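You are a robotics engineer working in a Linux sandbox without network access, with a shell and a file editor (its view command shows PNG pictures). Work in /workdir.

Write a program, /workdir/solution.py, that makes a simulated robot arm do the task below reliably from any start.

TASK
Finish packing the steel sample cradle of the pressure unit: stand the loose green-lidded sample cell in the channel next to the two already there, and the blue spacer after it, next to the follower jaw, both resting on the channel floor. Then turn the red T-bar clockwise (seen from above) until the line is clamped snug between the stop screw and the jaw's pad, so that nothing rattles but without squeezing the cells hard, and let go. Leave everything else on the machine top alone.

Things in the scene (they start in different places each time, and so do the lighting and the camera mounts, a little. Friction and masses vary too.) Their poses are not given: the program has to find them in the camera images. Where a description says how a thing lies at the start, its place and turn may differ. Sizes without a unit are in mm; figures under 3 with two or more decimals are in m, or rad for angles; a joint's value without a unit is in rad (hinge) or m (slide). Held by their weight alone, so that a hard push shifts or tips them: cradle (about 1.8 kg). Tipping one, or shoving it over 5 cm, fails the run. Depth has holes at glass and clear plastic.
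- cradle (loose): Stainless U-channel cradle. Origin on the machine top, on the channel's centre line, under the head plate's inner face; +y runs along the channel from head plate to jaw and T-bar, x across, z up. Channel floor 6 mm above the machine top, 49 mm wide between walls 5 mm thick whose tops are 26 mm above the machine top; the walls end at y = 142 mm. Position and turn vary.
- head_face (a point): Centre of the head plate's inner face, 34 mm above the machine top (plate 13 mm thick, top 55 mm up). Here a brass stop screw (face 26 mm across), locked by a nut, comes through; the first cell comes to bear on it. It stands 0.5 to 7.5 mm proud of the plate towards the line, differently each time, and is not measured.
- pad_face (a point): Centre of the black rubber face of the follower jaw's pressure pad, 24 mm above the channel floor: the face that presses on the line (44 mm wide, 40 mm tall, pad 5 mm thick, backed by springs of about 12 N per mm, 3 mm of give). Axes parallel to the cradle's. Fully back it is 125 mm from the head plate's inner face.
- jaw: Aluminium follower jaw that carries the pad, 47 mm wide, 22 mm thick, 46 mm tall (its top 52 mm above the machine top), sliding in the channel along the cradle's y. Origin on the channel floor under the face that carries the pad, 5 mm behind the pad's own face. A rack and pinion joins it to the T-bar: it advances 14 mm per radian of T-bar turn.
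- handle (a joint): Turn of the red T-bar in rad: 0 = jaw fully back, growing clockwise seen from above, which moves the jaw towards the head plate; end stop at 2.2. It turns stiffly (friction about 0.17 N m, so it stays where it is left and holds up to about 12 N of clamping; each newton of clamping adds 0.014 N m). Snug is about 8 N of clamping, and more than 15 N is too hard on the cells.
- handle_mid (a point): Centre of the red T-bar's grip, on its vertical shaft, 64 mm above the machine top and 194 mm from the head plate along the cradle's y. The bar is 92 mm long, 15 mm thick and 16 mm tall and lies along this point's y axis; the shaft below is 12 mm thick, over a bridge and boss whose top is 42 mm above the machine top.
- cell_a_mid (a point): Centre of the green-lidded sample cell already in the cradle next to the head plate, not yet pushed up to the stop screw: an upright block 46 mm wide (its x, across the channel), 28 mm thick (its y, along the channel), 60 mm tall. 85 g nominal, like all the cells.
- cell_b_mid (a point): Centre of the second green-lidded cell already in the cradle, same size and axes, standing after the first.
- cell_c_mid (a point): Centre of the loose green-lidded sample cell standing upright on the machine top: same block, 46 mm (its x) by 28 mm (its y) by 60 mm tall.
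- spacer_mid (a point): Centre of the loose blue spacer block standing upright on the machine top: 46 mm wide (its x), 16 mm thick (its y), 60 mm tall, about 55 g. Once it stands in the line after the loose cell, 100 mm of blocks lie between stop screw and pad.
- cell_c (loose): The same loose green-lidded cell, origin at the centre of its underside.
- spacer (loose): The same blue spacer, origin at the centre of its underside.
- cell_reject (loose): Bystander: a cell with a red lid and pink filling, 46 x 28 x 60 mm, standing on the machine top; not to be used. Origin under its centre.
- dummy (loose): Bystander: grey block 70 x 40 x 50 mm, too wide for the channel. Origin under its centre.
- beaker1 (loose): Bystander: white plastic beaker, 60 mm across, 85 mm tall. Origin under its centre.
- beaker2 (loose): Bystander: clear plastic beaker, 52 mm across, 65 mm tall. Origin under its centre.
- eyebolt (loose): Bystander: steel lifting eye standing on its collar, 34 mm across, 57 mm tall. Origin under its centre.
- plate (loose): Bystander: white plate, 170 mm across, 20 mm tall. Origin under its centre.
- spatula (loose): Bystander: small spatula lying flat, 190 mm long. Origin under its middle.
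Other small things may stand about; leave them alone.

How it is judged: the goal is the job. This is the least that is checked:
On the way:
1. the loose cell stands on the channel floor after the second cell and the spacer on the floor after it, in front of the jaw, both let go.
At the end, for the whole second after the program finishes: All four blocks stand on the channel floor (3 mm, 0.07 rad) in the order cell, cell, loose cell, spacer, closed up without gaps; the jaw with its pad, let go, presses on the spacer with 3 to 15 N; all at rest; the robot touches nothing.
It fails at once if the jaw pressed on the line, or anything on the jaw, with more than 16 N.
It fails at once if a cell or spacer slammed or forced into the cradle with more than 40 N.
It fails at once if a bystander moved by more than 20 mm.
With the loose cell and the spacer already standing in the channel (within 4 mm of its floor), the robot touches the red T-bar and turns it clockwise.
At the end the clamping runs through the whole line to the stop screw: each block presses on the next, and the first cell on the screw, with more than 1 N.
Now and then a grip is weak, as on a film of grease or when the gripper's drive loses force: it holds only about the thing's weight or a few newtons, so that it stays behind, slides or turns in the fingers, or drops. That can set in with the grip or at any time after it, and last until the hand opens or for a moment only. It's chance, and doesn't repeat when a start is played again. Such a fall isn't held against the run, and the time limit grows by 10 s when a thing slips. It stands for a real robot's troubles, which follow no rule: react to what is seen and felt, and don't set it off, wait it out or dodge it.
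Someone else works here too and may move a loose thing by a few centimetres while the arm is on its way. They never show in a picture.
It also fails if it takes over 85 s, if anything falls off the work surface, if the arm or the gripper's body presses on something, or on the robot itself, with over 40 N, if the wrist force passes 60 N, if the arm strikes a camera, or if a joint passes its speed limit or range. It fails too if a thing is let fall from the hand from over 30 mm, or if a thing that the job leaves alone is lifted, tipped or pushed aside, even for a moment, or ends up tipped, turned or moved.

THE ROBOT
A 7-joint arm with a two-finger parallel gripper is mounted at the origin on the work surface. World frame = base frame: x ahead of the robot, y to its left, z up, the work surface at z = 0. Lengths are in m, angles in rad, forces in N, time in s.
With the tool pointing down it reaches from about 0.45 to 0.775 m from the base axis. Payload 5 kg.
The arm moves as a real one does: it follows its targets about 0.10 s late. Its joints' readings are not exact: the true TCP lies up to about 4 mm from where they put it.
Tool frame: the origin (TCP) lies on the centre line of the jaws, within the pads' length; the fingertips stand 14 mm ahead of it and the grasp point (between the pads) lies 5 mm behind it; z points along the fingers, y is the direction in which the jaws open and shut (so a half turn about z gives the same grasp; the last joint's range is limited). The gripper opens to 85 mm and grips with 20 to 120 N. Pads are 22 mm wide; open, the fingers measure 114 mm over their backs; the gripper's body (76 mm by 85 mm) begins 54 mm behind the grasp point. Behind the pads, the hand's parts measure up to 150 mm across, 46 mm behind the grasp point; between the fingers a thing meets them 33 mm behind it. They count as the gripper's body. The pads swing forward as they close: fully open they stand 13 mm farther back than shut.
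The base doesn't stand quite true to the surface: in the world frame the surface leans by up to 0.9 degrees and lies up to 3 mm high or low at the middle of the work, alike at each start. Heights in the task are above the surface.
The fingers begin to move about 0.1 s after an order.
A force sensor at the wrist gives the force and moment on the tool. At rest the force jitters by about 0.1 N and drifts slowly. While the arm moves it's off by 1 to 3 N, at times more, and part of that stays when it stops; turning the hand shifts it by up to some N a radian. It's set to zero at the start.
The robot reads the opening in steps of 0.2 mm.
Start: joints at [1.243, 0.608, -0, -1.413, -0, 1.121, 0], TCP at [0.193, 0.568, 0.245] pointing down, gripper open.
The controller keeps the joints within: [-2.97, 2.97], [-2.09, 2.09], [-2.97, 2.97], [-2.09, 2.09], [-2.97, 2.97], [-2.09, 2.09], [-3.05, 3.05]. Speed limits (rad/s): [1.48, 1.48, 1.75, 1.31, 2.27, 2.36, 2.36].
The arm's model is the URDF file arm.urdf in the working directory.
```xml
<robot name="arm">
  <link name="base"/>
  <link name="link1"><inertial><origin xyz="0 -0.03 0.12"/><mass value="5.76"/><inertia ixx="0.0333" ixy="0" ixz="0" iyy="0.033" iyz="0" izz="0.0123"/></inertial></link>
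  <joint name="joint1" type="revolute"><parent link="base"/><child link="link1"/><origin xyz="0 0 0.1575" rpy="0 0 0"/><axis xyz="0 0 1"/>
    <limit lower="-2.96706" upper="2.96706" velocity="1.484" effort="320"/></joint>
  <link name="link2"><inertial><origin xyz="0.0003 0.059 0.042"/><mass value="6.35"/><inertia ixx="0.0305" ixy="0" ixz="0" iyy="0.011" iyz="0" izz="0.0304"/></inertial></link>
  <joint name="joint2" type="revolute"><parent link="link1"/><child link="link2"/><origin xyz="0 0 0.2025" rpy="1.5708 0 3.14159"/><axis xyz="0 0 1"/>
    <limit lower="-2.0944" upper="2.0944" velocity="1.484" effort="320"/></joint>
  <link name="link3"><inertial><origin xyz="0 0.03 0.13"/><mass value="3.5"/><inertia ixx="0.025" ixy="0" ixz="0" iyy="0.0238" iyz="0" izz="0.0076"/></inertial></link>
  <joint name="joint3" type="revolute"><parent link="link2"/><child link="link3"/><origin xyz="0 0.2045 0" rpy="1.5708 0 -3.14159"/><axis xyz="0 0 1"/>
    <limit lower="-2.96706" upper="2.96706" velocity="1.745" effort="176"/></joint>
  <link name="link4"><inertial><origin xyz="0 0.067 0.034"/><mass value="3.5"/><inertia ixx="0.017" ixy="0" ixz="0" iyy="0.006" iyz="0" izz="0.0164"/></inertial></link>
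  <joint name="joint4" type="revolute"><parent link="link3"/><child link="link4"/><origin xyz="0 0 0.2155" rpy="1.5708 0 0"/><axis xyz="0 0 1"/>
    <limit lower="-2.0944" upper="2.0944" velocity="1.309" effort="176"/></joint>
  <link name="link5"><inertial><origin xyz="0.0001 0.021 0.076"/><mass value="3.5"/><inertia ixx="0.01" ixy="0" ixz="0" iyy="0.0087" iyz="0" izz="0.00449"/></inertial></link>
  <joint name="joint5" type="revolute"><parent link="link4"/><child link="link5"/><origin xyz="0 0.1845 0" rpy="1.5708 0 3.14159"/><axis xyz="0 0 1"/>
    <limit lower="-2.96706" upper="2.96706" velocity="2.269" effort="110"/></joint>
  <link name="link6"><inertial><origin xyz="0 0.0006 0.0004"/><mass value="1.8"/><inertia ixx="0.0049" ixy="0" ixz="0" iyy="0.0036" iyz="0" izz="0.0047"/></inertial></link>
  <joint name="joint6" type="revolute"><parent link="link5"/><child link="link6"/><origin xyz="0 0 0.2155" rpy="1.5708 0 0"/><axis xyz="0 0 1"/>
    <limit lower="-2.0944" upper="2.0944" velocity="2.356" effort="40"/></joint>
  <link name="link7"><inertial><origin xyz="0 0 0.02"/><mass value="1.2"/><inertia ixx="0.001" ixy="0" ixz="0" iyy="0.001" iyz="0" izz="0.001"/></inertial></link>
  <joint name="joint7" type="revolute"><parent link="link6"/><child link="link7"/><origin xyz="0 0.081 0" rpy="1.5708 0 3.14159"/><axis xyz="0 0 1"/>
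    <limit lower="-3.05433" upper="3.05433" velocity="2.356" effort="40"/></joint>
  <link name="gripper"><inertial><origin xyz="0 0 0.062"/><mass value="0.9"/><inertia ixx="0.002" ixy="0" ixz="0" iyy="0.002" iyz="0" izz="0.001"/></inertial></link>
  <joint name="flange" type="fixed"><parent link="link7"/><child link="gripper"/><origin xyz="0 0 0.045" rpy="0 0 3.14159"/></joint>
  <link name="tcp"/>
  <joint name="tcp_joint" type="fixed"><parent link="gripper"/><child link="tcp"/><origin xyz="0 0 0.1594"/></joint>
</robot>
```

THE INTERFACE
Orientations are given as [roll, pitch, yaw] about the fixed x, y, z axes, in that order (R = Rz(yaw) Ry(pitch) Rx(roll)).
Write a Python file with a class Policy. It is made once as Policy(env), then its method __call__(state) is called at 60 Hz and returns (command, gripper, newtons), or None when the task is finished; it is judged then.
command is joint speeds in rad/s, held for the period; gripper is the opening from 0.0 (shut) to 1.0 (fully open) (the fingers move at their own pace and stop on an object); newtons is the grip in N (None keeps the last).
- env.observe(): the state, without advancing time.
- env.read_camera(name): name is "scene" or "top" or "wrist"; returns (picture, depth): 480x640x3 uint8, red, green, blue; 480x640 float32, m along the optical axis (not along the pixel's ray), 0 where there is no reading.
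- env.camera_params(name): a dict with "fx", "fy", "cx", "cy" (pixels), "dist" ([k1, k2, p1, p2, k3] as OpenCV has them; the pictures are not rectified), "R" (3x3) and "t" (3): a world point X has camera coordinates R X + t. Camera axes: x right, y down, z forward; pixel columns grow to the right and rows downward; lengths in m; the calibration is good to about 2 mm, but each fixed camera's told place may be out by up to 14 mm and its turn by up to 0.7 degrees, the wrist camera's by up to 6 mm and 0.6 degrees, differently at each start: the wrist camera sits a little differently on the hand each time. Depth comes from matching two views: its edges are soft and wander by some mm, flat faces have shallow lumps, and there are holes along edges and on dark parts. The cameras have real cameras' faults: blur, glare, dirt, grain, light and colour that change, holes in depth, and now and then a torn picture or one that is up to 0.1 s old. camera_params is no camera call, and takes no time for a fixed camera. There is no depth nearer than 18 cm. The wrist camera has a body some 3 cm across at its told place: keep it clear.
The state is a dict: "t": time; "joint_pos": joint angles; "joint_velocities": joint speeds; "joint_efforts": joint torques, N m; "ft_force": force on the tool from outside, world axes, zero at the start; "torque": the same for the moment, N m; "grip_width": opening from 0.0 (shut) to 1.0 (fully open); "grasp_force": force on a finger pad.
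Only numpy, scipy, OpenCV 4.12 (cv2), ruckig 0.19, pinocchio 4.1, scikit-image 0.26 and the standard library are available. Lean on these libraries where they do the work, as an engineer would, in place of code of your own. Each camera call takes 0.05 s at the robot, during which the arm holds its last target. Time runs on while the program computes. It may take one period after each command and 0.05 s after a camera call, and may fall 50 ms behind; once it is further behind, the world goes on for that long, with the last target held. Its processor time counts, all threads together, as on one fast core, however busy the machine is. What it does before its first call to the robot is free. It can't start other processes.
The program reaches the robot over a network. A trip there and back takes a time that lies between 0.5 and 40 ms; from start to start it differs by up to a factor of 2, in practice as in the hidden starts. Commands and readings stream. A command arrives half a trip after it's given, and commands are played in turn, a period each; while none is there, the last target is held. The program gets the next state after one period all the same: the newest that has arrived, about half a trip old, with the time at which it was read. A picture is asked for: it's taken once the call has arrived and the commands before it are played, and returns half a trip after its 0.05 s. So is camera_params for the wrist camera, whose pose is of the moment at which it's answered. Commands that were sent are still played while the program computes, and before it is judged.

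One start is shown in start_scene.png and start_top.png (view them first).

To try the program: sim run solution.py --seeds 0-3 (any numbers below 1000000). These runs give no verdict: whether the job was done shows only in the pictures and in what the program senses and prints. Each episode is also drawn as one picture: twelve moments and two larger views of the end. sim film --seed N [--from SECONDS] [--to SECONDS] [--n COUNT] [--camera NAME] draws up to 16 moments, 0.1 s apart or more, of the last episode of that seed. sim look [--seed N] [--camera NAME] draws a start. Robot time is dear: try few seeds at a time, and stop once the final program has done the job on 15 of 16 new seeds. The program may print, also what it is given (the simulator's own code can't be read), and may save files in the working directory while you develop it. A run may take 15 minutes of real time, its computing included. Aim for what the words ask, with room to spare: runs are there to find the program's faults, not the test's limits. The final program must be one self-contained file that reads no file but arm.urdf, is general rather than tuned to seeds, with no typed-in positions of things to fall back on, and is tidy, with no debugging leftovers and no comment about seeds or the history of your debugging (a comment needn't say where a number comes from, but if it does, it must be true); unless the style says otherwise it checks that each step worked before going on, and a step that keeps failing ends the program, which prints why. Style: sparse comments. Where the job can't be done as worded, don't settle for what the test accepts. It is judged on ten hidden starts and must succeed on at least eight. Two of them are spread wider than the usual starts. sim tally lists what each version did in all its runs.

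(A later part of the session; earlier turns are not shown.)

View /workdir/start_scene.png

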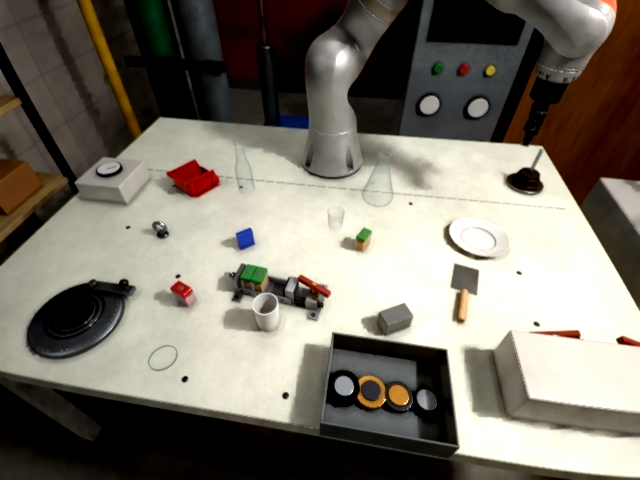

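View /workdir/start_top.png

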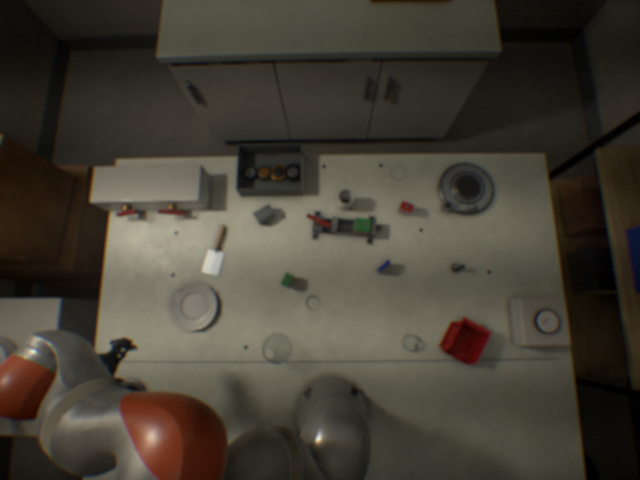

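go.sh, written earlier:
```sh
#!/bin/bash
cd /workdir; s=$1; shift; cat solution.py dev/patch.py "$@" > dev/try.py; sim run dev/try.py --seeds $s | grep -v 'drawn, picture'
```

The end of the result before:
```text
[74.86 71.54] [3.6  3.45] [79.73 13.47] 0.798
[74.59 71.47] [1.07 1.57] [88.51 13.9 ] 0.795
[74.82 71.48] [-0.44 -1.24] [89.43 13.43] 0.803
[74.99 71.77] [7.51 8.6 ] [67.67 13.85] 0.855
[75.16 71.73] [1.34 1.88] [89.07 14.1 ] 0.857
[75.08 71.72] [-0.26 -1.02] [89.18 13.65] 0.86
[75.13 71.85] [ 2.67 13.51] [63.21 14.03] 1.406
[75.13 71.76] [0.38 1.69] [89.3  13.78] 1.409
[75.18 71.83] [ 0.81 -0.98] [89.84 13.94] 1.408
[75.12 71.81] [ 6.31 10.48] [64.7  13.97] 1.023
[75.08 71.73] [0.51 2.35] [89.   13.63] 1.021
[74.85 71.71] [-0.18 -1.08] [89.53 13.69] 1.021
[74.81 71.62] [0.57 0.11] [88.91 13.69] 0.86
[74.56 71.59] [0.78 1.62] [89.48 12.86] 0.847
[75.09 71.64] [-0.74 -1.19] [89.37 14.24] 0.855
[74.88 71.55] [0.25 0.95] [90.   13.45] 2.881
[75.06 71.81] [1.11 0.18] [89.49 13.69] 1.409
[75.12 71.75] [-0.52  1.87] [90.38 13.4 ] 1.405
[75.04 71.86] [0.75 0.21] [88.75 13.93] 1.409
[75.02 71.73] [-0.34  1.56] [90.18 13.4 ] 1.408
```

```bash
cd /workdir; sed -i '/^for v in Vs/,$d' dev/t2.py; cat >> dev/t2.py <<'E'
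for v in Vs[1:12:3]+Vs[12:14]:
    g=max(v.blobs('green',200),key=len);c,a,s=rectangle(g);P=v.points[v.valid]
    for m in v.match(LID_DISC,v.table@pose(*c,.067),(.03,.03)):
        m=apply(inv(v.table),m);d=norm(P[:,:2]-m[:2],axis=1);print(np.array([np.median(P[d<.004,2]),np.median(P[(d>.009)&(d<.012),2])])*1e3)
E
python3 dev/t2.py; sed -i 's/DISC_RISE, CAP_RISE = .*/DISC_RISE, CAP_RISE = 0.001, 0.0035/' solution.py; time dev/go.sh 1-4
```

```text
[66.33 65.76]
[66.36 65.59]
[66.8  65.85]
[66.91 65.87]
[67.01 65.93]
[66.79 65.93]
[66.74 65.97]
[66.78 65.83]
[66.67 65.81]
[66.63 65.83]
[66.74 65.82]
[66.49 65.68]
seed 1: ran (75.69 s, 0.06 s of it while the program computed)
  peaks (forces smoothed over 0.04 s; joint_speed as a share of its limit): {'wrist_N': 32.03, 'joint_speed': 0.8}
  printed:
    id 086793
      cradle [611.21  16.09   2.6 ] yaw 1.8841 [-0.33 22.77 -0.35 51.19] h 0.475
      cradle [618.19  25.1    1.87] yaw 1.8866 [-0.4  22.48 -0.45 50.91] h 0.475
      mount [ 1.82  3.86 -0.  ] [-0.13  0.19 -0.05] t 4.6
      6.2 cell [-137.17 -273.28   28.49] up [ 0. -0.  1.] yaw 1.394
      10.7 inhand [ 0.25 -0.32] w 45.1 F 41
      11.4 inhand [-0.05  0.01] w 45.1 F 41
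    19.8 s, packing the cell: the cell has shifted in the fingers
      21.4 cell [-136.88 -273.62   28.45] up [ 0. -0.  1.] yaw 1.410
      25.7 inhand [ 0.16 -0.18] w 45.0 F 42
      26.4 inhand [ 0.25 -0.09] w 45.0 F 42
    34.8 s, packing the cell: the cell has shifted in the fingers
      37.2 cell [-137.1  -274.45   28.48] up [ 0. -0.  1.] yaw 1.398
      41.7 inhand [ 0.15 -0.27] w 45.6 F 7
    44.0 s, packing the cell: the cell has shifted in the fingers
      45.6 cell [-134.85 -273.     28.48] up [ 0. -0.  1.] yaw 1.450
      50.1 inhand [ 0.31 -0.26] w 45.0 F 43
      50.8 inhand [-0.02  0.  ] w 45.0 F 42
    59.1 s, packing the cell: the cell has shifted in the fingers
      60.8 cell [-137.02 -275.37   28.51] up [ 0. -0.  1.] yaw 1.424
      65.1 inhand [ 0.53 -0.24] w 45.0 F 42
      65.8 inhand [ 0.03 -0.02] w 45.0 F 42
    74.2 s, packing the cell: the cell has shifted in the fingers
    Stopped: packing the cell failed 5 times, last because the cell has shifted in the fingers
seed 2: ran (38.83 s, 0.07 s of it while the program computed)
  peaks (forces smoothed over 0.04 s; joint_speed as a share of its limit): {'wrist_N': 3.74, 'joint_speed': 0.8}; upsets: ['cell_c was moved 19 mm at 5.8 s']
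  printed:
    id 056455
      cradle [ 444.56 -231.52    0.33] yaw 1.2792 [ 0.39 23.02  0.08 51.55] h 0.480
      cradle [ 444.61 -222.6     0.06] yaw 1.2816 [-0.09 22.9  -0.31 51.4 ] h 0.490
      mount [4.05 0.05 0.  ] [ 0.27  0.03 -0.01] t 4.9
      6.5 cell [ 24.93 487.33  31.16] up [-0.  0.  1.] yaw -1.543
    12.0 s, packing the cell: the cell has shifted in the fingers
      12.9 cell [ 25.31 487.45  30.98] up [-0.  0.  1.] yaw -1.552
    18.3 s, packing the cell: the cell has shifted in the fingers
      19.3 cell [ 25.5  487.61  30.9 ] up [-0.  0.  1.] yaw -1.550
    24.6 s, packing the cell: the cell has shifted in the fingers
      25.6 cell [ 25.68 487.65  30.92] up [-0.  0.  1.] yaw -1.535
    31.0 s, packing the cell: the cell has shifted in the fingers
      32.0 cell [ 25.81 487.92  30.91] up [-0.  0.  1.] yaw -1.536
    37.3 s, packing the cell: the cell has shifted in the fingers
    Stopped: packing the cell failed 5 times, last because the cell has shifted in the fingers
seed 3: ran (40.83 s, 0.07 s of it while the program computed)
  peaks (forces smoothed over 0.04 s; joint_speed as a share of its limit): {'wrist_N': 5.67, 'joint_speed': 0.8}; upsets: ['cell_c was moved 25 mm at 5.4 s']
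  printed:
    id 097656
      cradle [ 584.78 -101.36    3.39] yaw 1.6285 [-0.37 22.21  0.32 50.57] h 0.607
      cradle [ 586.94 -100.52    2.7 ] yaw 1.6296 [-0.56 21.91  0.13 50.15] h 0.611
      mount [-0.8  -0.53  0.  ] [-0.26  0.2   0.01] t 4.7
      6.3 cell [-183.35 -227.13   28.62] up [ 0. -0.  1.] yaw -1.290
    11.8 s, packing the cell: the cell has shifted in the fingers
      13.2 cell [-183.3  -227.24   28.52] up [ 0. -0.  1.] yaw -1.290
    18.7 s, packing the cell: the cell has shifted in the fingers
      20.0 cell [-183.14 -227.64   28.47] up [ 0. -0.  1.] yaw -1.291
    25.5 s, packing the cell: the cell has shifted in the fingers
      26.9 cell [-183.03 -227.85   28.47] up [ 0. -0.  1.] yaw -1.291
    32.4 s, packing the cell: the cell has shifted in the fingers
      33.8 cell [-182.96 -228.02   28.49] up [ 0. -0.  1.] yaw -1.290
    39.3 s, packing the cell: the cell has shifted in the fingers
    Stopped: packing the cell failed 5 times, last because the cell has shifted in the fingers
seed 4: ran (62.64 s, 0.06 s of it while the program computed)
  peaks (forces smoothed over 0.04 s; joint_speed as a share of its limit): {'wrist_N': 8.3, 'joint_speed': 0.8}
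  printed:
    id 079558
      cradle [595.18  11.63  -2.64] yaw 1.2866 [-0.16 22.01  0.16 50.84] h 0.376
      cradle [596.09  10.63  -3.4 ] yaw 1.2865 [-0.14 21.89  0.19 50.65] h 0.380
      mount [-1.63 -0.08 -0.  ] [-0.12  0.22  0.  ] t 4.5
      6.0 cell [ -76.3  -200.3    28.33] up [ 0. -0.  1.] yaw -0.144
      10.0 inhand [-0.39 -0.13] w 45.8 F 2
    13.4 s, packing the cell: the cell has shifted in the fingers
      14.5 cell [ -75.95 -200.34   28.32] up [ 0. -0.  1.] yaw -0.130
      18.5 inhand [-0.63 -0.1 ] w 45.1 F 41
      19.2 inhand [ 0.24 -0.02] w 45.1 F 41
      22.0 inhand [ 0.07 -0.03] w 45.1 F 41
      reg [ 0.78 -0.15 -0.05]
      cradle [595.84  11.16  -3.19] yaw 1.2868 [-0.3  21.94  0.09 50.19] h 0.375
      28.9 cell [ 1.43 77.58 35.89] up [-0.  0.  1.] yaw 0.001
    28.9 s: the cell stands in the channel
      30.4 spacer [-152.39  189.29   30.32] up [-0. -0.  1.] yaw -0.844
    35.8 s, packing the spacer: the spacer has shifted in the fingers
      36.8 spacer [-153.47  189.4    30.14] up [-0. -0.  1.] yaw -0.842
    41.8 s, packing the spacer: the spacer has shifted in the fingers
      42.8 spacer [-153.46  189.33   30.1 ] up [-0. -0.  1.] yaw -0.856
    47.9 s, packing the spacer: the spacer has shifted in the fingers
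      48.9 spacer [-153.5   189.47   30.08] up [-0. -0.  1.] yaw -0.859
    55.1 s, packing the spacer: the spacer has shifted in the fingers
      56.0 spacer [-153.62  189.73   30.11] up [-0. -0.  1.] yaw -0.834
    61.1 s, packing the spacer: the spacer has shifted in the fingers
    Stopped: packing the spacer failed 5 times, last because the spacer has shifted in the fingers
4 run

real	1m49.953s
user	0m0.027s
sys	0m0.011s
```

```bash
cd /workdir; cat > dev/m.py <<'E'
import sys;sys.path[:0]=['dev','.']
from show import *
o=[]
for a in sys.argv[1:]:
    i,*ts=a.split(',');L,V=load(i)
    for t in ts:
        v=min(V,key=lambda v:abs(v[0]-float(t)));im=v[1][...,::-1].copy();cv2.putText(im,'%s %.1f'%(i,v[0]),(5,20),0,.6,(255,0,255),2);o.append(im)
o+=[o[0]*0]*(-len(o)%3)
cv2.imwrite('pics/a.png',cv2.resize(np.vstack([np.hstack(o[i:i+3]) for i in range(0,len(o),3)]),None,fx=.8,fy=.8,interpolation=cv2.INTER_AREA))
E
python3 dev/m.py 086793,10.7,14.5 056455,10.3,11.2 097656,10,11 079558,33.8,34.8 064181,29.9; python3 dev/show.py p 086793 38 48
```

View /workdir/pics/a.png

View /workdir/pics/p.png

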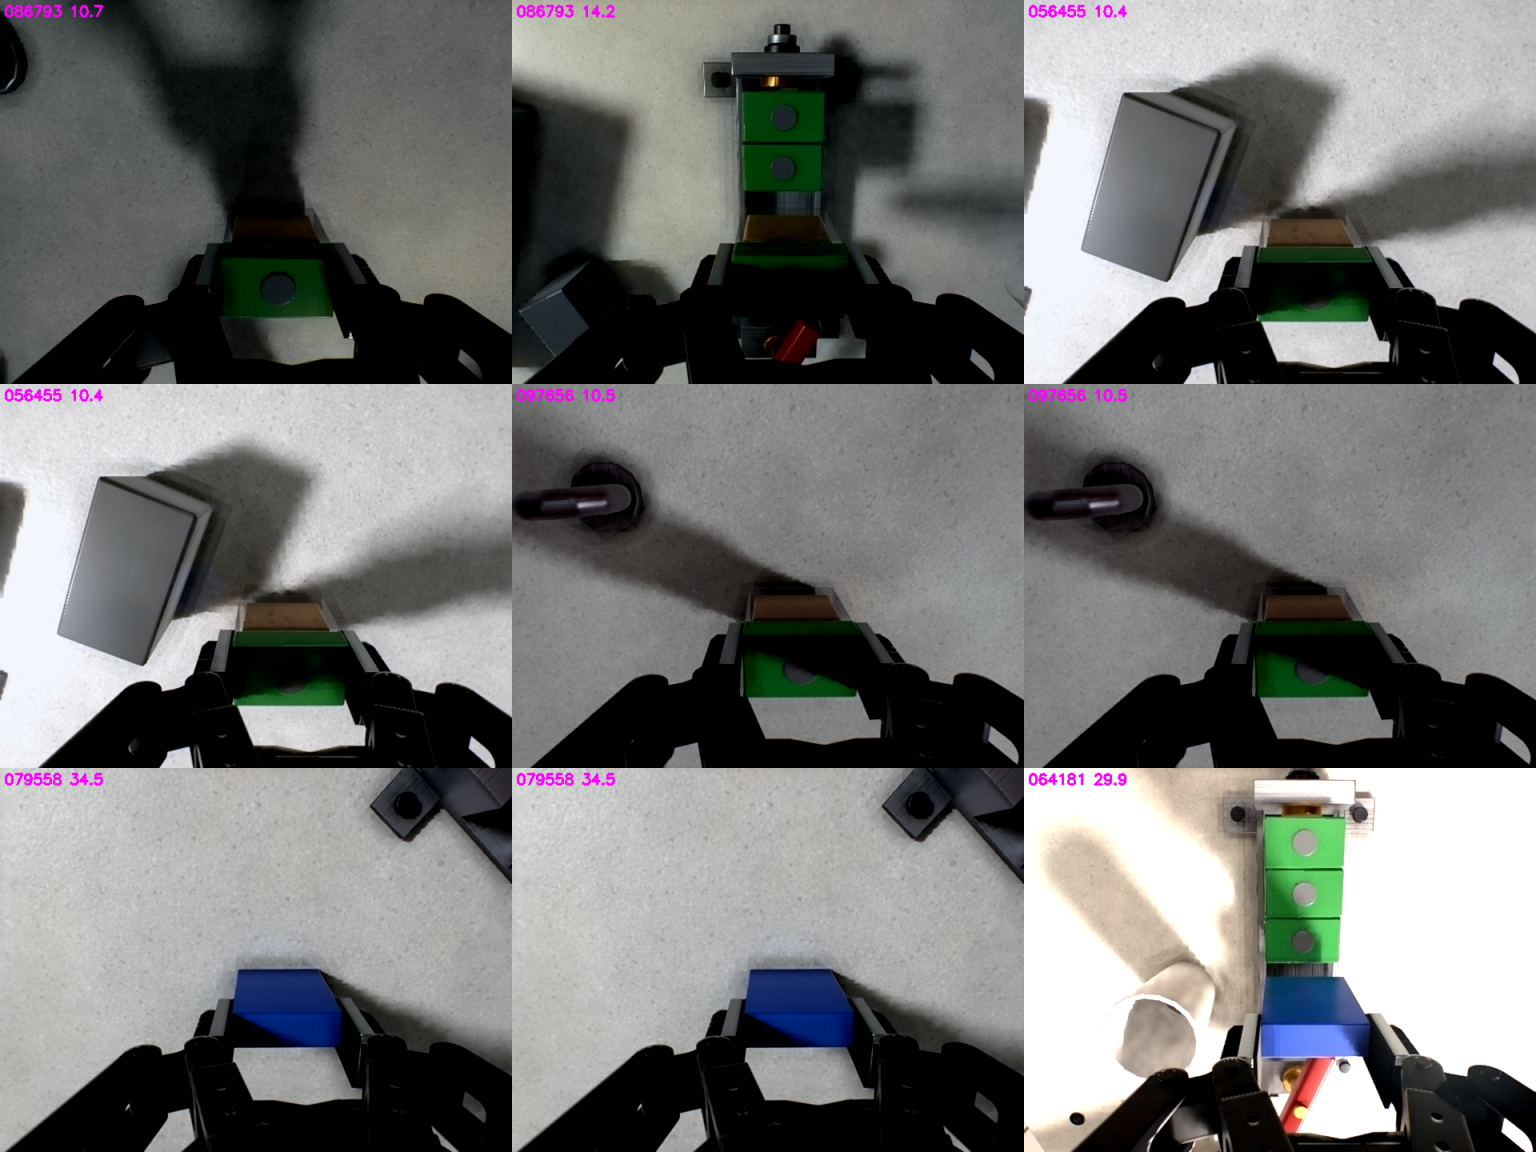

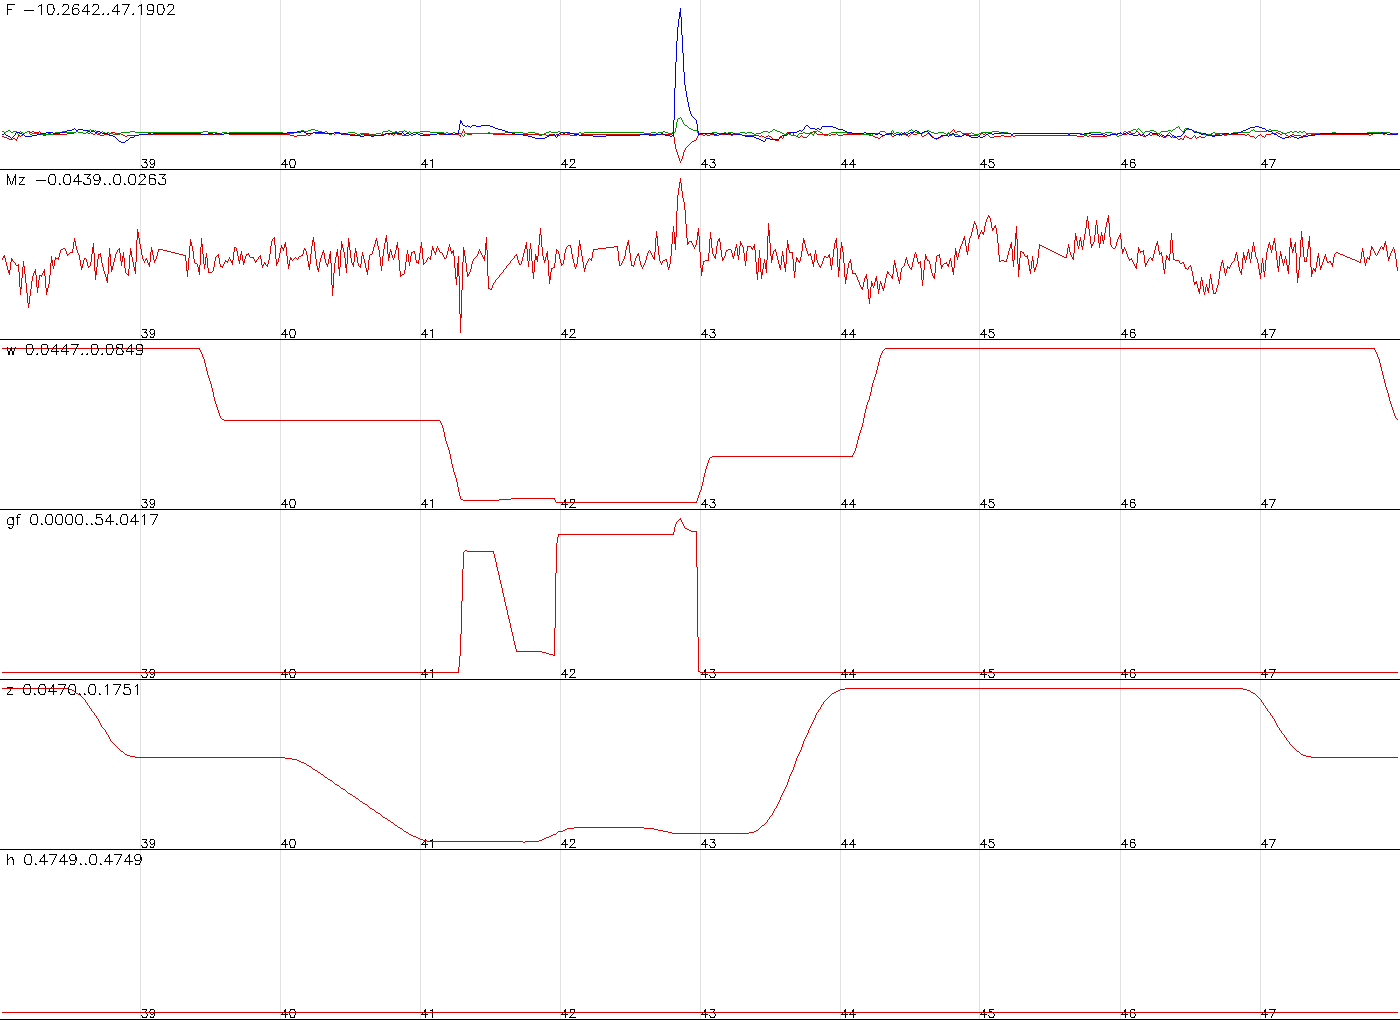

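```bash
cd /workdir; cat > dev/t3.py <<'E'
import sys;sys.path[:0]=['dev','.']
from solution import *
from show import load
np.set_printoptions(precision=1,suppress=True,linewidth=220)
A=Arm()
M0=np.array([[4e-4,-.96065,-.27775,.07035],[1,3e-4,3e-4,-.013],[-2e-4,-.27775,.96065,-.1297],[0,0,0,1]])
mt={'086793':([1.82,3.86,0],[-.13,.19,-.05]),'056455':([4.05,.05,0],[.27,.03,0]),'097656':([-.8,-.53,0],[-.26,.2,0]),'079558':([-1.63,-.08,0],[-.12,.22,0]),'064181':([2.94,-2.53,0],[-.48,.15,0])}
for i,t,b in [('086793',10.7,CELL),('086793',14.2,CELL),('086793',42.4,CELL),('056455',10.4,CELL),('097656',10.5,CELL),('064181',11.5,CELL),('064181',14.4,CELL),('079558',22,CELL),('079558',34.5,SPACER),('064181',27.3,SPACER),('064181',29.9,SPACER)]:
    v=min(load(i)[1],key=lambda v:abs(v[0]-t));v=View(v[1],np.float32(v[2]/2e4),*v[3:])
    M=M0.copy();M[:3,3]+=np.array(mt[i][0])/1e3;M[:3,:3]=pin.exp3(np.radians(mt[i][1]))@M[:3,:3];tool=v.camera@inv(M)
    h=b.thickness/2;print(i,t,b.name)
    for ex,ez in ([(-h,0),(h,.011),(h-.0025,.0575)] if b is CELL else [(-h,0),(h,.06)]):
        s,y=np.meshgrid(np.arange(-.004,.00401,.00025),np.linspace(-.017,.017,35))
        fl=np.sqrt(cv2.remap(v.rgb,*v.project(apply(tool,np.dstack([s+ex+b.grip_offset,y,0*s+ez-b.grip_depth]))),1)+4)
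        g=np.percentile(norm(fl[:,4:]-fl[:,:-4],axis=2),80,axis=0);print('   peak %.2f %.1f'%(s[0,2:-2][g.argmax()]*1e3,g.max()),g[::2])
E
python3 dev/t3.py
```

```text
086793 10.7 cell
   peak 0.50 6.1 [0.6 0.5 0.4 0.5 0.5 0.7 1.5 4.  6.1 5.6 2.3 0.7 0.6 0.6 0.5]
   peak 1.75 2.2 [0.3 0.7 0.5 0.3 0.3 0.6 0.6 0.6 0.9 0.4 1.7 2.  1.5 0.8 0.7]
   peak -3.50 1.0 [1.  1.  0.4 0.  0.  0.  0.  0.  0.  0.  0.1 0.  0.1 0.  0. ]
086793 14.2 cell
   peak -3.50 3.1 [3.1 0.9 0.5 0.6 0.9 1.  0.7 0.4 0.5 0.1 0.  0.  0.  0.  0. ]
   peak 0.00 3.7 [0.8 0.7 0.6 0.7 1.3 1.2 1.8 3.7 3.  2.2 1.6 1.7 1.  1.3 0.8]
   peak -2.00 3.8 [0.9 2.3 3.8 3.8 1.5 0.6 0.6 0.4 0.5 0.7 0.9 1.5 1.2 0.2 0.5]
086793 42.4 cell
   peak 3.25 1.0 [0.4 0.5 0.4 0.4 0.4 0.5 0.5 0.6 0.5 0.4 0.4 0.4 0.6 0.9 1. ]
   peak -3.25 4.3 [4.2 3.8 1.8 0.3 0.4 0.4 0.6 0.7 0.6 0.5 0.4 0.5 0.5 0.5 0.8]
   peak 0.50 3.1 [0.5 0.5 0.4 0.5 0.5 0.6 0.8 2.3 3.1 1.5 0.2 0.  0.  0.  0. ]
056455 10.4 cell
   peak 0.25 10.4 [0.3 0.4 0.3 0.4 0.4 0.6 2.8 9.3 9.2 2.6 1.  0.8 0.6 0.5 0.5]
   peak 0.25 6.1 [0.5 0.4 0.4 0.7 0.8 2.3 1.8 4.7 3.4 3.  4.3 3.2 1.1 0.6 0.6]
   peak -2.75 4.6 [1.5 3.7 3.8 1.4 0.9 0.9 0.9 0.8 1.4 2.1 1.8 1.3 2.5 3.1 3.1]
097656 10.5 cell
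   peak 0.00 9.4 [0.3 0.3 0.4 0.6 0.6 1.5 7.2 9.4 4.3 1.5 1.2 0.8 0.4 0.5 0.4]
   peak 1.00 4.7 [0.4 0.4 0.3 0.6 1.  1.6 1.7 3.1 1.7 4.7 3.8 1.6 0.7 0.4 0.5]
   peak -2.50 5.0 [1.3 3.9 5.  2.5 0.8 0.6 0.5 0.4 1.  2.9 1.4 3.3 1.2 0.9 1.6]
064181 11.5 cell
   peak 0.00 6.9 [0.  0.  0.  0.  0.  0.3 3.7 6.9 5.2 1.4 0.7 0.4 0.2 0.2 0.3]
   peak 0.75 5.6 [0.3 0.3 0.5 0.8 1.1 3.5 2.9 5.1 3.5 4.7 3.  1.7 0.9 0.8 0.7]
   peak -2.75 5.0 [1.1 4.7 4.5 0.9 0.5 0.4 0.4 0.4 0.4 1.2 1.7 2.1 0.6 0.5 0.4]
064181 14.4 cell
   peak -0.50 15.7 [ 5.8  3.5  2.6  2.2 11.5  4.3 15.7  6.2  4.4  1.6  0.8  0.5  0.3  0.3  0.3]
   peak -0.75 5.5 [0.9 1.1 1.6 2.  2.2 5.3 4.4 2.4 3.6 2.8 1.3 0.9 0.4 0.4 0.4]
   peak -3.00 3.0 [1.3 3.  2.8 0.7 0.5 0.4 0.4 0.5 0.6 1.1 1.9 1.6 0.8 0.3 0.4]
079558 22 cell
   peak -0.50 15.2 [ 9.2  2.9  2.7  1.6  7.4 10.3 15.2  9.3  4.4  2.9  0.7  0.5  0.3  0.3  0.3]
   peak 0.75 3.9 [0.3 0.3 0.4 0.6 0.7 3.5 3.8 3.1 3.5 3.5 2.3 0.9 0.8 0.7 0.7]
   peak 1.75 3.1 [0.9 2.1 2.7 1.3 0.6 0.4 0.5 0.4 0.8 1.  1.8 2.8 1.5 0.5 0.4]
079558 34.5 spacer
   peak 0.00 18.8 [ 0.7  0.6  0.6  0.5  0.6  0.8  7.2 18.8 12.6  1.8  1.8  1.3  1.3  1.3  1.4]
   peak -1.00 11.3 [ 1.2  1.4  2.   1.6  6.6 11.3  7.   0.8  1.   0.8  0.6  0.5  0.5  0.6  0.7]
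064181 27.3 spacer
   peak 0.00 9.2 [0.  0.  0.  0.  0.  0.4 4.9 9.2 5.2 0.9 0.6 0.4 0.3 0.2 0.2]
   peak -1.25 9.3 [0.4 0.7 1.3 1.4 8.3 8.6 2.2 0.7 0.7 0.8 1.  0.9 1.3 1.4 1.9]
064181 29.9 spacer
   peak -0.75 8.1 [1.7 1.9 5.8 6.6 3.5 5.3 7.4 5.4 3.4 1.3 0.7 0.4 0.2 0.2 0.1]
   peak -1.25 4.5 [0.7 0.8 1.1 1.5 4.2 4.4 1.7 1.  0.8 0.7 0.7 0.5 0.5 0.7 1. ]
```

```bash
cd /workdir; cat > dev/ed.py <<'E'
s=open('/workdir/solution.py').read()
def rep(a,b):
    global s
    assert s.count(a)==1,(s.count(a),a)
    s=s.replace(a,b)
def between(a,b,new):
    global s
    assert s.count(a)==1,(s.count(a),a)
    i=s.index(a);j=s.index(b,i) if b else len(s)
    s=s[:i]+new+s[j:]
def save():open('/workdir/solution.py','w').write(s)
E
PYTHONPATH=dev python3 - <<'E'
from ed import *
rep('BLUENESS = np.float32([-0.5, -0.5, 1.0])\n','')
between("# The top's near edge","\n\n@dataclass(frozen",'')
between("    mark: tuple","\n\n@dataclass\nclass Cradle",'''    grip_depth: float
    grip_offset: float
    # Where a colour ends on the held block: (colour, way towards the camera, depth below the top, outward sense).
    borders: tuple


CELL = Block("cell", "green", 0.028, LID_HEIGHT, 0.012, 0.0,
             (("green", -0.014, 0, -1), ("green", 0.0138, LID_HEIGHT, 1), ("orange", 0.0115, 0.05, 1)))
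# The pads are wider than the spacer: they grip it high and overhang only towards the jaw, which is lower.
SPACER = Block("spacer", "blue", 0.016, HEIGHT, 0.003, 0.003, (("blue", -0.008, 0, -1), ("blue", 0.007, HEIGHT, 1)))
''')
rep("TRAVEL_Z = 0.175\n","TRAVEL_Z = 0.175\nCREEP = 0.012\n")
rep('''        score = cv2.matchTemplate(flat @ mix, shape, cv2.TM_CCOEFF_NORMED)
        contrast = cv2.matchTemplate(flat @ mix, shape, cv2.TM_CCOEFF) / (shape.var() * shape.size)
        peaks = (score == cv2.dilate(score, np.ones((21, 21)))) & (score > 0.65) & (contrast > 4)
''','''        tint = flat @ mix / (flat.max(axis=2) + 25)
        score = cv2.matchTemplate(tint, shape, cv2.TM_CCOEFF_NORMED)
        contrast = cv2.matchTemplate(tint, shape, cv2.TM_CCOEFF) / (shape.var() * shape.size)
        peaks = (score == cv2.dilate(score, np.ones((21, 21)))) & (score > 0.7) & (contrast > 0.04)
''')
rep('''    def mask(self, colour):
        r, g, b = cv2.split(cv2.GaussianBlur(self.rgb, (3, 3), 0.7))
''','''    @cached_property
    def smooth(self):
        return cv2.GaussianBlur(self.rgb, (3, 3), 0.7)

    def mask(self, colour, at=None):
        """Which pixels, or which of a grid of world points, have a colour."""
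        r, g, b = cv2.split(self.smooth if at is None else cv2.remap(self.smooth, *self.project(at), cv2.INTER_LINEAR))
''')
rep('''

# ---- Motion
''','''

def remeasure(view, block, T, points):
    """Pose of a block thought to stand at T, from depth alone: the hand's shadow may hide its colour."""
    local = apply(inv(T @ pose(z=HEIGHT / 2)) @ view.table, points)
    top = points[(np.abs(local) < (WIDTH / 2 + 0.008, block.thickness / 2 + 0.008, 0.003)).all(axis=1)]
    found = measure_block(view, block, top.astype(float), 0.004) if len(top) > 100 else None
    return found if found is not None and found[2, 2] > 0.99 else None


def held_as_thought(view, block, top):
    """False if a colour clearly doesn't end where it should; `top` is the tool frame moved to the block's top."""
    def strip(x, z, shift):
        xs, ys = np.meshgrid(x + shift + np.linspace(-0.0004, 0.0004, 3), np.linspace(-0.016, 0.016, 33))
        return apply(top, np.dstack([xs, ys, z + 0 * xs]))

    for colour, x, z, outward in block.borders:
        outside, inside, deep = (strip(x, z, outward * shift) for shift in (0.002, -0.002, -0.007))
        if view.mask(colour, inside).mean() > 0.3 and view.mask(colour, outside).mean() > 0.4:
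            return False
        lit = cv2.remap(view.smooth, *view.project(inside), cv2.INTER_LINEAR).max(axis=2) > 25
        if view.mask(colour, deep).mean() > 0.3 and (lit & ~view.mask(colour, inside)).mean() > 0.75:
            return False
    return True


# ---- Motion
''')
rep("def measure_block(view, block, points):","def measure_block(view, block, points, tolerance=0.007):")
rep("sides).max() > 0.007","sides).max() > tolerance")
rep('''    def project(self''','''    @cached_property
    def high_points(self):
        return self.points[self.valid & (self.points[..., 2] > 0.05)]

    def project(self''')
rep("view.points[view.valid & (np.abs(view.points[..., 2] - BAR_TOP - 0.001) < 0.004)]","view.high_points[np.abs(view.high_points[:, 2] - BAR_TOP - 0.001) < 0.004]")
rep("view.points[view.valid & (np.abs(view.points[..., 2] - HEAD_Z) < 0.002)]","view.high_points[np.abs(view.high_points[:, 2] - HEAD_Z) < 0.002]")
rep("        self.free_torques = []\n","        self.free_torques = []\n        self.poor_views = 0\n")
rep('''    def find_cradle(self):''','''    def vantage(self):
        """Change of viewpoint that moves shadows and glare after a poor view."""
        z, angle = ((0, 0), (0.04, 0.5), (0.02, -0.5))[self.poor_views % 3]
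        return pose(z=-z) @ spin(angle)

    def view_cradle(self, tool, guess):
        self.opening = STROKE
        for _ in range(3):
            yield from self.travel(tool @ self.vantage())
            view = yield from self.look()
            try:
                return measure_cradle(view, guess), view
            except Retry as why:
                self.poor_views += 1
                trouble = why
        raise trouble

    def rough_cradle(self):
        for name in ("scene", "top"):
            guess = spot_cradle(self.fixed_view(name))
            if guess is not None:
                return guess
        raise Retry("no fixed camera shows the cradle")

    def find_cradle(self):''')
between('''        guesses = (spot''','''        turns = [''','''        guess = self.rough_cradle()
''')
rep('''            yield from self.travel(T)
            view = yield from self.look()
            cradle = measure_cradle(view, guess)
''','''            cradle, view = yield from self.view_cradle(T, guess)
''')
between("    def survey(","    def patches(self",'''    def survey(self):
        self.cradle, view = yield from self.view_cradle(self.cradle.tool(0.115, 0.195), self.cradle.frame)
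        return view

    def next_in_line(self, view, block):
        """Pose of the block if its top shows in the channel just past the line's end."""
        points = view.high_points
        points = points[apply(inv(self.cradle.frame) @ view.table, points)[:, 1] > self.line_end + 0.0003]
        expected = self.cradle.frame @ pose(0, self.line_end + block.thickness / 2, FLOOR_Z + HEIGHT / 2)
        return remeasure(view, block, expected, points)

''')
between("            if abs(x) < 0.035 and 0 < y","        raise Retry(f\"the {block.name} is nowhere",'''            T = None
            if abs(x) < 0.035 and 0 < y < 0.15:
                view = yield from self.survey()
                T = self.next_in_line(view, block)
            else:
                yaw = heading(place) - np.clip(self.q[6], -1, 1)
                xy = place - 0.04 * spin(yaw)[:2, 0]
                xy *= np.clip(norm(xy), 0.43, 0.77) / norm(xy)
                yield from self.travel(pose(*xy, TRAVEL_Z) @ spin(yaw) @ DOWN @ self.vantage())
                view = yield from self.look()
            if T is None:
                T = self.block_in(view, block, place)
            if T is not None:
                self.last_place = T[:3, 3]
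                return T, view
            self.poor_views += 1
''')
between("            before, T = T, self.block_in","                raise Retry(f\"the {block.name} has been moved",'''            T = remeasure(closer, block, T, closer.high_points)
            if T is None:
''')
rep('''        if (yield from self.line(tool, 0.08, limit=6)) is not None and norm(self.tool[:3, 3] - tool[:3, 3]) > 0.004:
''','''        if not (yield from self.approach(tool, FINGERTIP + block.grip_depth if square else 0.035)):
''')
rep('''        yield from self.line(above)
        yield from self.fingers(opening)
''','''        yield from self.fingers(opening)
''')
rep('''        self.opening = opening
        above =''','''        above =''')
rep('''    def pick(self''','''    def approach(self, tool, last):
        """Brings the open fingers to `tool`, slowly over the last stretch; False if they meet something."""
        yield from self.line(tool @ pose(z=-last), 0.12)
        yield from self.wait(0.2)
        felt = yield from self.line(tool, 0.022, limit=5)
        return felt is None or norm(self.tool[:3, 3] - tool[:3, 3]) < 0.004

    def pick(self''')
between("    def mark_in_hand","    def free_place",'''    def slide_in_hand(self, view, block, held):
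        """How far the block has slid down between the fingers."""
        if self.width < WIDTH - 0.005:
            raise Retry(f"the {block.name} fell from the hand")
        top = view.camera @ inv(self.mount) @ pose(*(held @ pose(z=HEIGHT / 2))[:3, 3])
        slides = [z for z in np.arange(0, FINGERTIP + block.grip_depth, 0.002)
                  if held_as_thought(view, block, top @ pose(z=z))]
        if not slides:
            raise Retry(f"the {block.name} has turned in the fingers")
        return 0.0 if slides[0] == 0 else slides[0] + 0.002

    def insert(self, block, held):
        yield from self.line(pose(z=0.008) @ self.target)
        if self.slide_in_hand((yield from self.look()), block, held) or self.weak_grip:
            raise Retry(f"the grip on the {block.name} doesn't hold")

        cradle, drop = self.cradle, held[2, 3] + HEIGHT / 2
        room = cradle.pad_y - self.line_end - block.thickness
        if room < 0.001:
            raise Retry(f"there is no room for the {block.name} in the channel")
        for _ in range(2):
            x, y = 0.0, self.line_end + min(room / 2, 0.003) + block.thickness / 2 + held[0, 3]
            yield from self.travel(cradle.tool(y, LINE_TOP + 0.022 + drop))
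            view = yield from self.look()
            slide = self.slide_in_hand(view, block, held)
            if self.register(view):
                break
            yield from self.refind_cradle()
        else:
            raise Retry("the cradle is not where it was")
        if slide:
            print(f"{self.state['t']:.1f} s: the {block.name} has slid about {1000 * slide:.0f} mm in the fingers")
        drop += slide

        zero = self.wrench(6)
        for _ in range(5):
            felt = yield from self.lower(x, y, drop, zero, 0.018 if slide or self.weak_grip else 0.06)
            bottom = (inv(cradle.frame) @ self.tool)[2, 3] - drop
            if felt is None:
                break
            if bottom < WALL_Z - 0.006 and felt[2] > norm(felt[:2]):
                return
            print(f"{self.state['t']:.1f} s: the {block.name} caught {1000 * (bottom - FLOOR_Z):.0f} mm above the floor")
            push = felt[:3] @ cradle.frame[:3, :3]
            if norm(push[:2]) > push[2]:
                x, y = (x, y) + 0.001 * push[:2] / norm(push[:2])
            elif bottom > (WALL_Z + JAW_Z) / 2:
                y += 0.0012 if bottom > (JAW_Z + LINE_TOP) / 2 else -0.0012
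            else:
                moment = felt[3:] - np.cross((SENSOR_TO_TCP + drop) * self.tool[:3, 2], felt[:3])
                x += 0.0012 * np.sign(moment @ cradle.frame[:3, 1])
            yield from self.line(pose(z=0.003) @ self.target, 0.05)
            yield from self.line(cradle.tool(y, bottom + 0.003 + drop, x), 0.05)
            yield from self.wait(0.2)
        else:
            raise Retry(f"the {block.name} doesn't go into the channel")
        if block is CELL:
            # Close the cells up as far as the longest stop screw allows, to make room for the spacer.
            y = min(y, SCREW_MAX + 2.5 * CELL.thickness + 0.0007 + held[0, 3])
            yield from self.line(cradle.tool(y, FLOOR_Z + 0.005 + drop, x), CREEP, 4, zero)
        yield from self.line(self.target @ pose(z=0.008), 0.008, 2.5)

    def register(self, view):
        """Corrects the cradle's place from the lids beside the held block; False if they aren't there."""
        cradle = self.cradle
        middle = apply(cradle.frame, cradle.cells.mean(axis=0))
        frame = pose(z=LINE_TOP + DISC_RISE - apply(inv(view.table), middle)[2]) @ cradle.frame
        x, y, z = apply(inv(frame) @ view.table, view.high_points).T
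        lids = (np.abs(z - LINE_TOP) < 0.002) & (np.abs(x) < 0.04) & (y > 0) & (y < 0.11)
        if lids.sum() < 200 or abs(np.percentile(y[lids], 99) - self.line_end) > 0.004:
            return False
        shifts = [found - apply(frame, cell) for cell in cradle.cells
                  for found in view.match(LID_DISC, frame @ pose(*cell), (0.004, 0.004))[:1]]
        if shifts:
            cradle.frame = pose(*np.mean(shifts, axis=0)) @ frame
        return bool(shifts) or abs(np.percentile(x[lids], [2, 98]).mean()) < 0.002

    def refind_cradle(self):
        """Measures the cradle from beside it, where the held block doesn't hide it."""
        guess = self.rough_cradle()
        sides = [guess @ pose(0, 0.105, 0.2) @ spin(angle) @ pose(x=-0.06) @ DOWN for angle in (0, np.pi)]
        yield from self.travel(max(sides, key=lambda T: T[:2, 0] @ T[:2, 3]))
        found = measure_cradle((yield from self.look()), guess)
        self.line_end += found.cells[1, 1] - self.cradle.cells[1, 1]
        self.cradle.frame, self.cradle.cells = found.frame, found.cells

    def lower(self, x, y, drop, zero, fastest):
        """Lowers the block's underside to just above the floor, creeping past the tops it might land on."""
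        for bottom, speed in ((LINE_TOP + 0.005, 0.06), (JAW_Z - 0.004, 0.018), (WALL_Z + 0.005, 0.04),
                              (WALL_Z - 0.003, CREEP), (FLOOR_Z + 0.005, 0.018)):
            goal = self.cradle.tool(y, bottom + drop, x)
            if goal[2, 3] < self.target[2, 3]:
                felt = yield from self.line(goal, min(speed, fastest), 4, zero)
                if felt is not None:
                    return felt
        return None

''')
rep('''    def command(self''','''    @property
    def weak_grip(self):
        return self.state["grasp_force"] < self.newtons / 2

    def command(self''')
rep('''> 0.003 or self.state["grasp_force"] < self.newtons / 3''','> 0.003 or self.weak_grip')
rep('''+ 0.001 or self.state["grasp_force"] < self.newtons / 3''','+ 0.001 or self.weak_grip')
between('''        zero = self.wrench(6)
        if (yield from self.line(pose(z=0.003) @ tool''',"        if self.width > 0.01:\n            self.last_place = T",'''        yield from self.line(pose(z=-0.003) @ tool, 0.015, 3)
''')
between("        self.opening = 0.035\n","                raise Retry(\"the fingers met something on their way to the T-bar",'''        yield from self.fingers(0.035)
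        try:
            if not (yield from self.approach(tool, 0.02)):
''')
rep("tool = grip(cap, angle) @ pose(z=0.006)","tool = grip(cap, angle) @ pose(z=CAP_RISE + 0.004)")
rep('''        T = self.block_in(view, SPACER, self.last_place)
        self.line_end = self.cradle.cells[1, 1] + 1.5 * CELL.thickness
''','''        self.line_end = self.cradle.cells[1, 1] + 1.5 * CELL.thickness
        T = self.next_in_line(view, SPACER)
''')
rep('''        tightened = self.cradle.handle
        self.opening = STROKE
''','''        tightened = self.cradle.handle
''')
save()
p=open('dev/patch.py').read()
i=p.index('    def mark_in_hand');j=p.index('    def register')
p=p[:i]+'''    def slide_in_hand(s,v,b,h):
        r=super().slide_in_hand(v,b,h)
        if r or s.weak_grip:print('  %.1f slide'%s.state['t'],r*1e3,'w %.1f F %.0f'%(s.width*1e3,s.state['grasp_force']))
        return r
'''+p[j:]
open('dev/patch.py','w').write(p)
E
sed -i '/^    h=b.thickness/,$d' dev/t3.py; cat >> dev/t3.py <<'E'
    print(i,t,b.name,[int(held_as_thought(v,b,tool@pose(b.grip_offset,0,z-b.grip_depth))) for z in np.arange(-.012,.0161,.002)])
E
python3 dev/t3.py && time dev/go.sh 1-4
```

```text
086793 10.7 cell [0, 0, 0, 0, 0, 1, 1, 1, 0, 0, 0, 0, 0, 0, 0]
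086793 14.2 cell [0, 0, 0, 0, 0, 1, 1, 1, 1, 1, 1, 1, 1, 1, 1]
086793 42.4 cell [0, 0, 0, 0, 0, 0, 0, 0, 1, 1, 1, 1, 0, 0, 0]
056455 10.4 cell [0, 0, 0, 0, 0, 0, 0, 1, 0, 0, 0, 0, 0, 0, 0]
097656 10.5 cell [0, 0, 0, 0, 0, 1, 1, 1, 0, 0, 0, 0, 0, 0, 0]
064181 11.5 cell [0, 0, 0, 0, 0, 0, 0, 0, 0, 0, 0, 0, 0, 0, 0]
064181 14.4 cell [0, 0, 0, 0, 0, 1, 1, 0, 0, 0, 0, 0, 0, 0, 0]
079558 22 cell [0, 0, 0, 0, 1, 1, 1, 1, 0, 0, 0, 0, 0, 0, 0]
079558 34.5 spacer [0, 0, 0, 0, 0, 1, 1, 1, 0, 0, 0, 0, 0, 0, 0]
064181 27.3 spacer [0, 0, 0, 0, 0, 1, 1, 1, 0, 0, 0, 0, 0, 0, 0]
064181 29.9 spacer [0, 0, 0, 0, 1, 1, 1, 1, 0, 0, 0, 0, 0, 0, 0]
seed 1: ran (54.9 s, 0.12 s of it while the program computed)
  peaks (forces smoothed over 0.04 s; joint_speed as a share of its limit): {'wrist_N': 12.69, 'joint_speed': 0.8}
  printed:
    id 086793
      cradle [611.7   16.17   2.62] yaw 1.8866 [-0.36 22.78 -0.34 51.07] h 0.476
      cradle [618.23  25.37   1.78] yaw 1.8887 [-0.1  22.32 -0.23 50.9 ] h 0.479
      mount [1.84 3.82 0.  ] [-0.14  0.2  -0.05] t 4.7
      6.2 cell [-137.97 -273.21   28.6 ] up [ 0. -0.  1.] yaw 1.392
      reg [ 0.16 -0.01  0.12]
      cradle [615.33  20.99   2.  ] yaw 1.8909 [-0.26 22.37 -0.16 50.77] h 0.473
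      23.0 cell [ 0.61 78.8  35.94] up [ 0. -0.  1.] yaw 0.002
    23.0 s: the cell stands in the channel
      24.5 spacer [-97.47 381.47  30.87] up [-0. -0.  1.] yaw -0.615
      reg [ 0.24 -0.08  0.11]
      cradle [614.95  20.03   2.03] yaw 1.8826 [-0.62 23.1  -1.09 51.67] h 0.473
      40.0 spacer [  0.42 102.64  35.88] up [-0. -0.  1.] yaw 0.010
    40.0 s: the spacer stands in the channel
    50.7 s: clamped with about 8.3 N at 1.43 rad
      cradle [615.34  21.18   2.04] yaw 1.8915 [-0.29 20.04 -0.47 48.  ] h 1.438
      53.4 spacer [ 0.39 97.92 35.93] up [ 0. -0.  1.] yaw 0.004
    53.4 s: done
seed 2: ran (73.65 s, 0.06 s of it while the program computed)
  peaks (forces smoothed over 0.04 s; joint_speed as a share of its limit): {'wrist_N': 20.55, 'joint_speed': 0.8}; upsets: ['cell_c was moved 19 mm at 5.8 s']
  printed:
    id 056455
      cradle [ 444.63 -231.68    0.31] yaw 1.2794 [ 0.18 23.38 -0.18 51.95] h 0.485
      cradle [ 443.98 -223.97    0.06] yaw 1.2720 [-0.18 24.81 -0.66 53.3 ] h 0.470
      mount [ 3.76  0.45 -0.  ] [ 0.27  0.03 -0.01] t 4.9
      6.5 cell [ 20.43 488.42  31.15] up [-0.  0.  1.] yaw -1.545
      11.8 slide 10.0 w 45.8 F 3
    13.9 s, packing the cell: the grip on the cell doesn't hold
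      14.9 cell [ 20.76 487.99  30.91] up [-0.  0.  1.] yaw -1.533
      20.1 slide 12.0 w 45.6 F 6
    22.2 s, packing the cell: the grip on the cell doesn't hold
      23.2 cell [ 21.45 487.94  30.87] up [-0.  0.  1.] yaw -1.549
      reg [ 0.53 -0.86 -0.05]
      cradle [ 443.88 -228.73    0.13] yaw 1.2759 [-0.12 23.62 -0.54 51.39] h 0.482
      39.7 cell [ 0.53 78.37 35.6 ] up [ 0. -0.  1.] yaw -0.001
    39.7 s: the cell stands in the channel
      41.1 spacer [  16.01 -126.64   29.09] up [ 0. -0.  1.] yaw 0.377
      48.5 slide 4.0 w 44.7 F 41
      reg [ 0.79 -0.48 -0.03]
    48.5 s: the spacer has slid about 4 mm in the fingers
      cradle [ 443.8  -228.83    0.15] yaw 1.2754 [-0.06 23.75 -0.48 51.44] h 0.472
      57.3 spacer [  0.12 103.1   35.64] up [-0. -0.  1.] yaw 0.000
    57.3 s: the spacer stands in the channel
    69.6 s: clamped with about 8.2 N at 1.69 rad
      cradle [ 443.91 -228.85    0.17] yaw 1.2803 [ 0.14 19.34 -0.14 47.12] h 1.694
      72.2 spacer [ 0.7  96.89 35.59] up [0. 0. 1.] yaw -0.001
    72.2 s: done
seed 3: ran (57.52 s, 0.06 s of it while the program computed)
  peaks (forces smoothed over 0.04 s; joint_speed as a share of its limit): {'wrist_N': 13.58, 'joint_speed': 0.8}; upsets: ['cell_c was moved 25 mm at 5.4 s']
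  printed:
    id 097656
      cradle [ 584.82 -101.44    3.37] yaw 1.6286 [-0.37 22.53  0.3  51.04] h 0.607
      cradle [ 586.98 -100.57    2.68] yaw 1.6295 [-0.61 22.3   0.08 50.68] h 0.618
      mount [-0.77 -0.53  0.  ] [-0.26  0.2   0.01] t 4.7
      6.3 cell [-183.44 -227.06   28.55] up [ 0. -0.  1.] yaw -1.306
      reg [-0.06 -1.38 -0.08]
      cradle [ 585.98 -100.89    2.84] yaw 1.6296 [-0.64 22.23  0.05 50.09] h 0.603
      22.8 cell [ 0.28 77.57 36.11] up [-0. -0.  1.] yaw 0.001
    22.8 s: the cell stands in the channel
      24.5 spacer [-163.07  457.71   31.04] up [-0. -0.  1.] yaw 0.962
      32.1 slide 0.0 w 45.6 F 9
      reg [-0.06 -0.73  0.08]
      cradle [ 585.99 -101.01    2.83] yaw 1.6296 [-0.65 22.33  0.07 50.08] h 0.610
      41.0 spacer [  0.01 101.86  35.82] up [-0.  0.  1.] yaw -0.044
    41.0 s: the spacer stands in the channel
    53.4 s: clamped with about 8.5 N at 1.76 rad
      cradle [ 585.74 -101.16    2.81] yaw 1.6285 [-0.55 15.78  0.07 43.55] h 1.756
      56.0 spacer [ 0.11 93.1  35.85] up [ 0. -0.  1.] yaw 0.000
    56.0 s: done
seed 4: ran (54.13 s, 0.07 s of it while the program computed)
  peaks (forces smoothed over 0.04 s; joint_speed as a share of its limit): {'wrist_N': 13.63, 'joint_speed': 0.8}
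  printed:
    id 079558
      cradle [594.92  11.58  -2.63] yaw 1.2849 [-0.12 22.43  0.12 51.41] h 0.378
      cradle [595.83  10.33  -3.4 ] yaw 1.2834 [-0.22 22.7   0.02 51.5 ] h 0.381
      mount [-1.63  0.   -0.  ] [-0.12  0.21  0.  ] t 4.5
      6.0 cell [ -75.48 -200.16   28.36] up [ 0. -0.  1.] yaw -0.147
      reg [ 0.26 -0.69 -0.04]
      cradle [595.31  10.93  -3.26] yaw 1.2809 [-0.37 22.65 -0.23 50.59] h 0.367
      22.4 cell [ 0.99 78.19 35.99] up [0. 0. 1.] yaw 0.006
    22.4 s: the cell stands in the channel
      23.8 spacer [-153.11  188.76   30.34] up [-0. -0.  1.] yaw -0.836
      reg [ 0.49 -0.23  0.07]
      cradle [595.35  11.11  -3.22] yaw 1.2823 [-0.33 22.4  -0.12 50.37] h 0.380
      39.5 spacer [  0.94 102.35  35.89] up [0. 0. 1.] yaw 0.012
    39.5 s: the spacer stands in the channel
    49.8 s: clamped with about 8.6 N at 1.33 rad
      cradle [596.11  12.76  -3.22] yaw 1.2892 [-0.28 19.88  0.09 47.88] h 1.322
      52.6 spacer [ 1.41 97.53 35.93] up [-0. -0.  1.] yaw -0.001
    52.6 s: done
4 run

real	2m8.117s
user	0m0.038s
sys	0m0.009s
```

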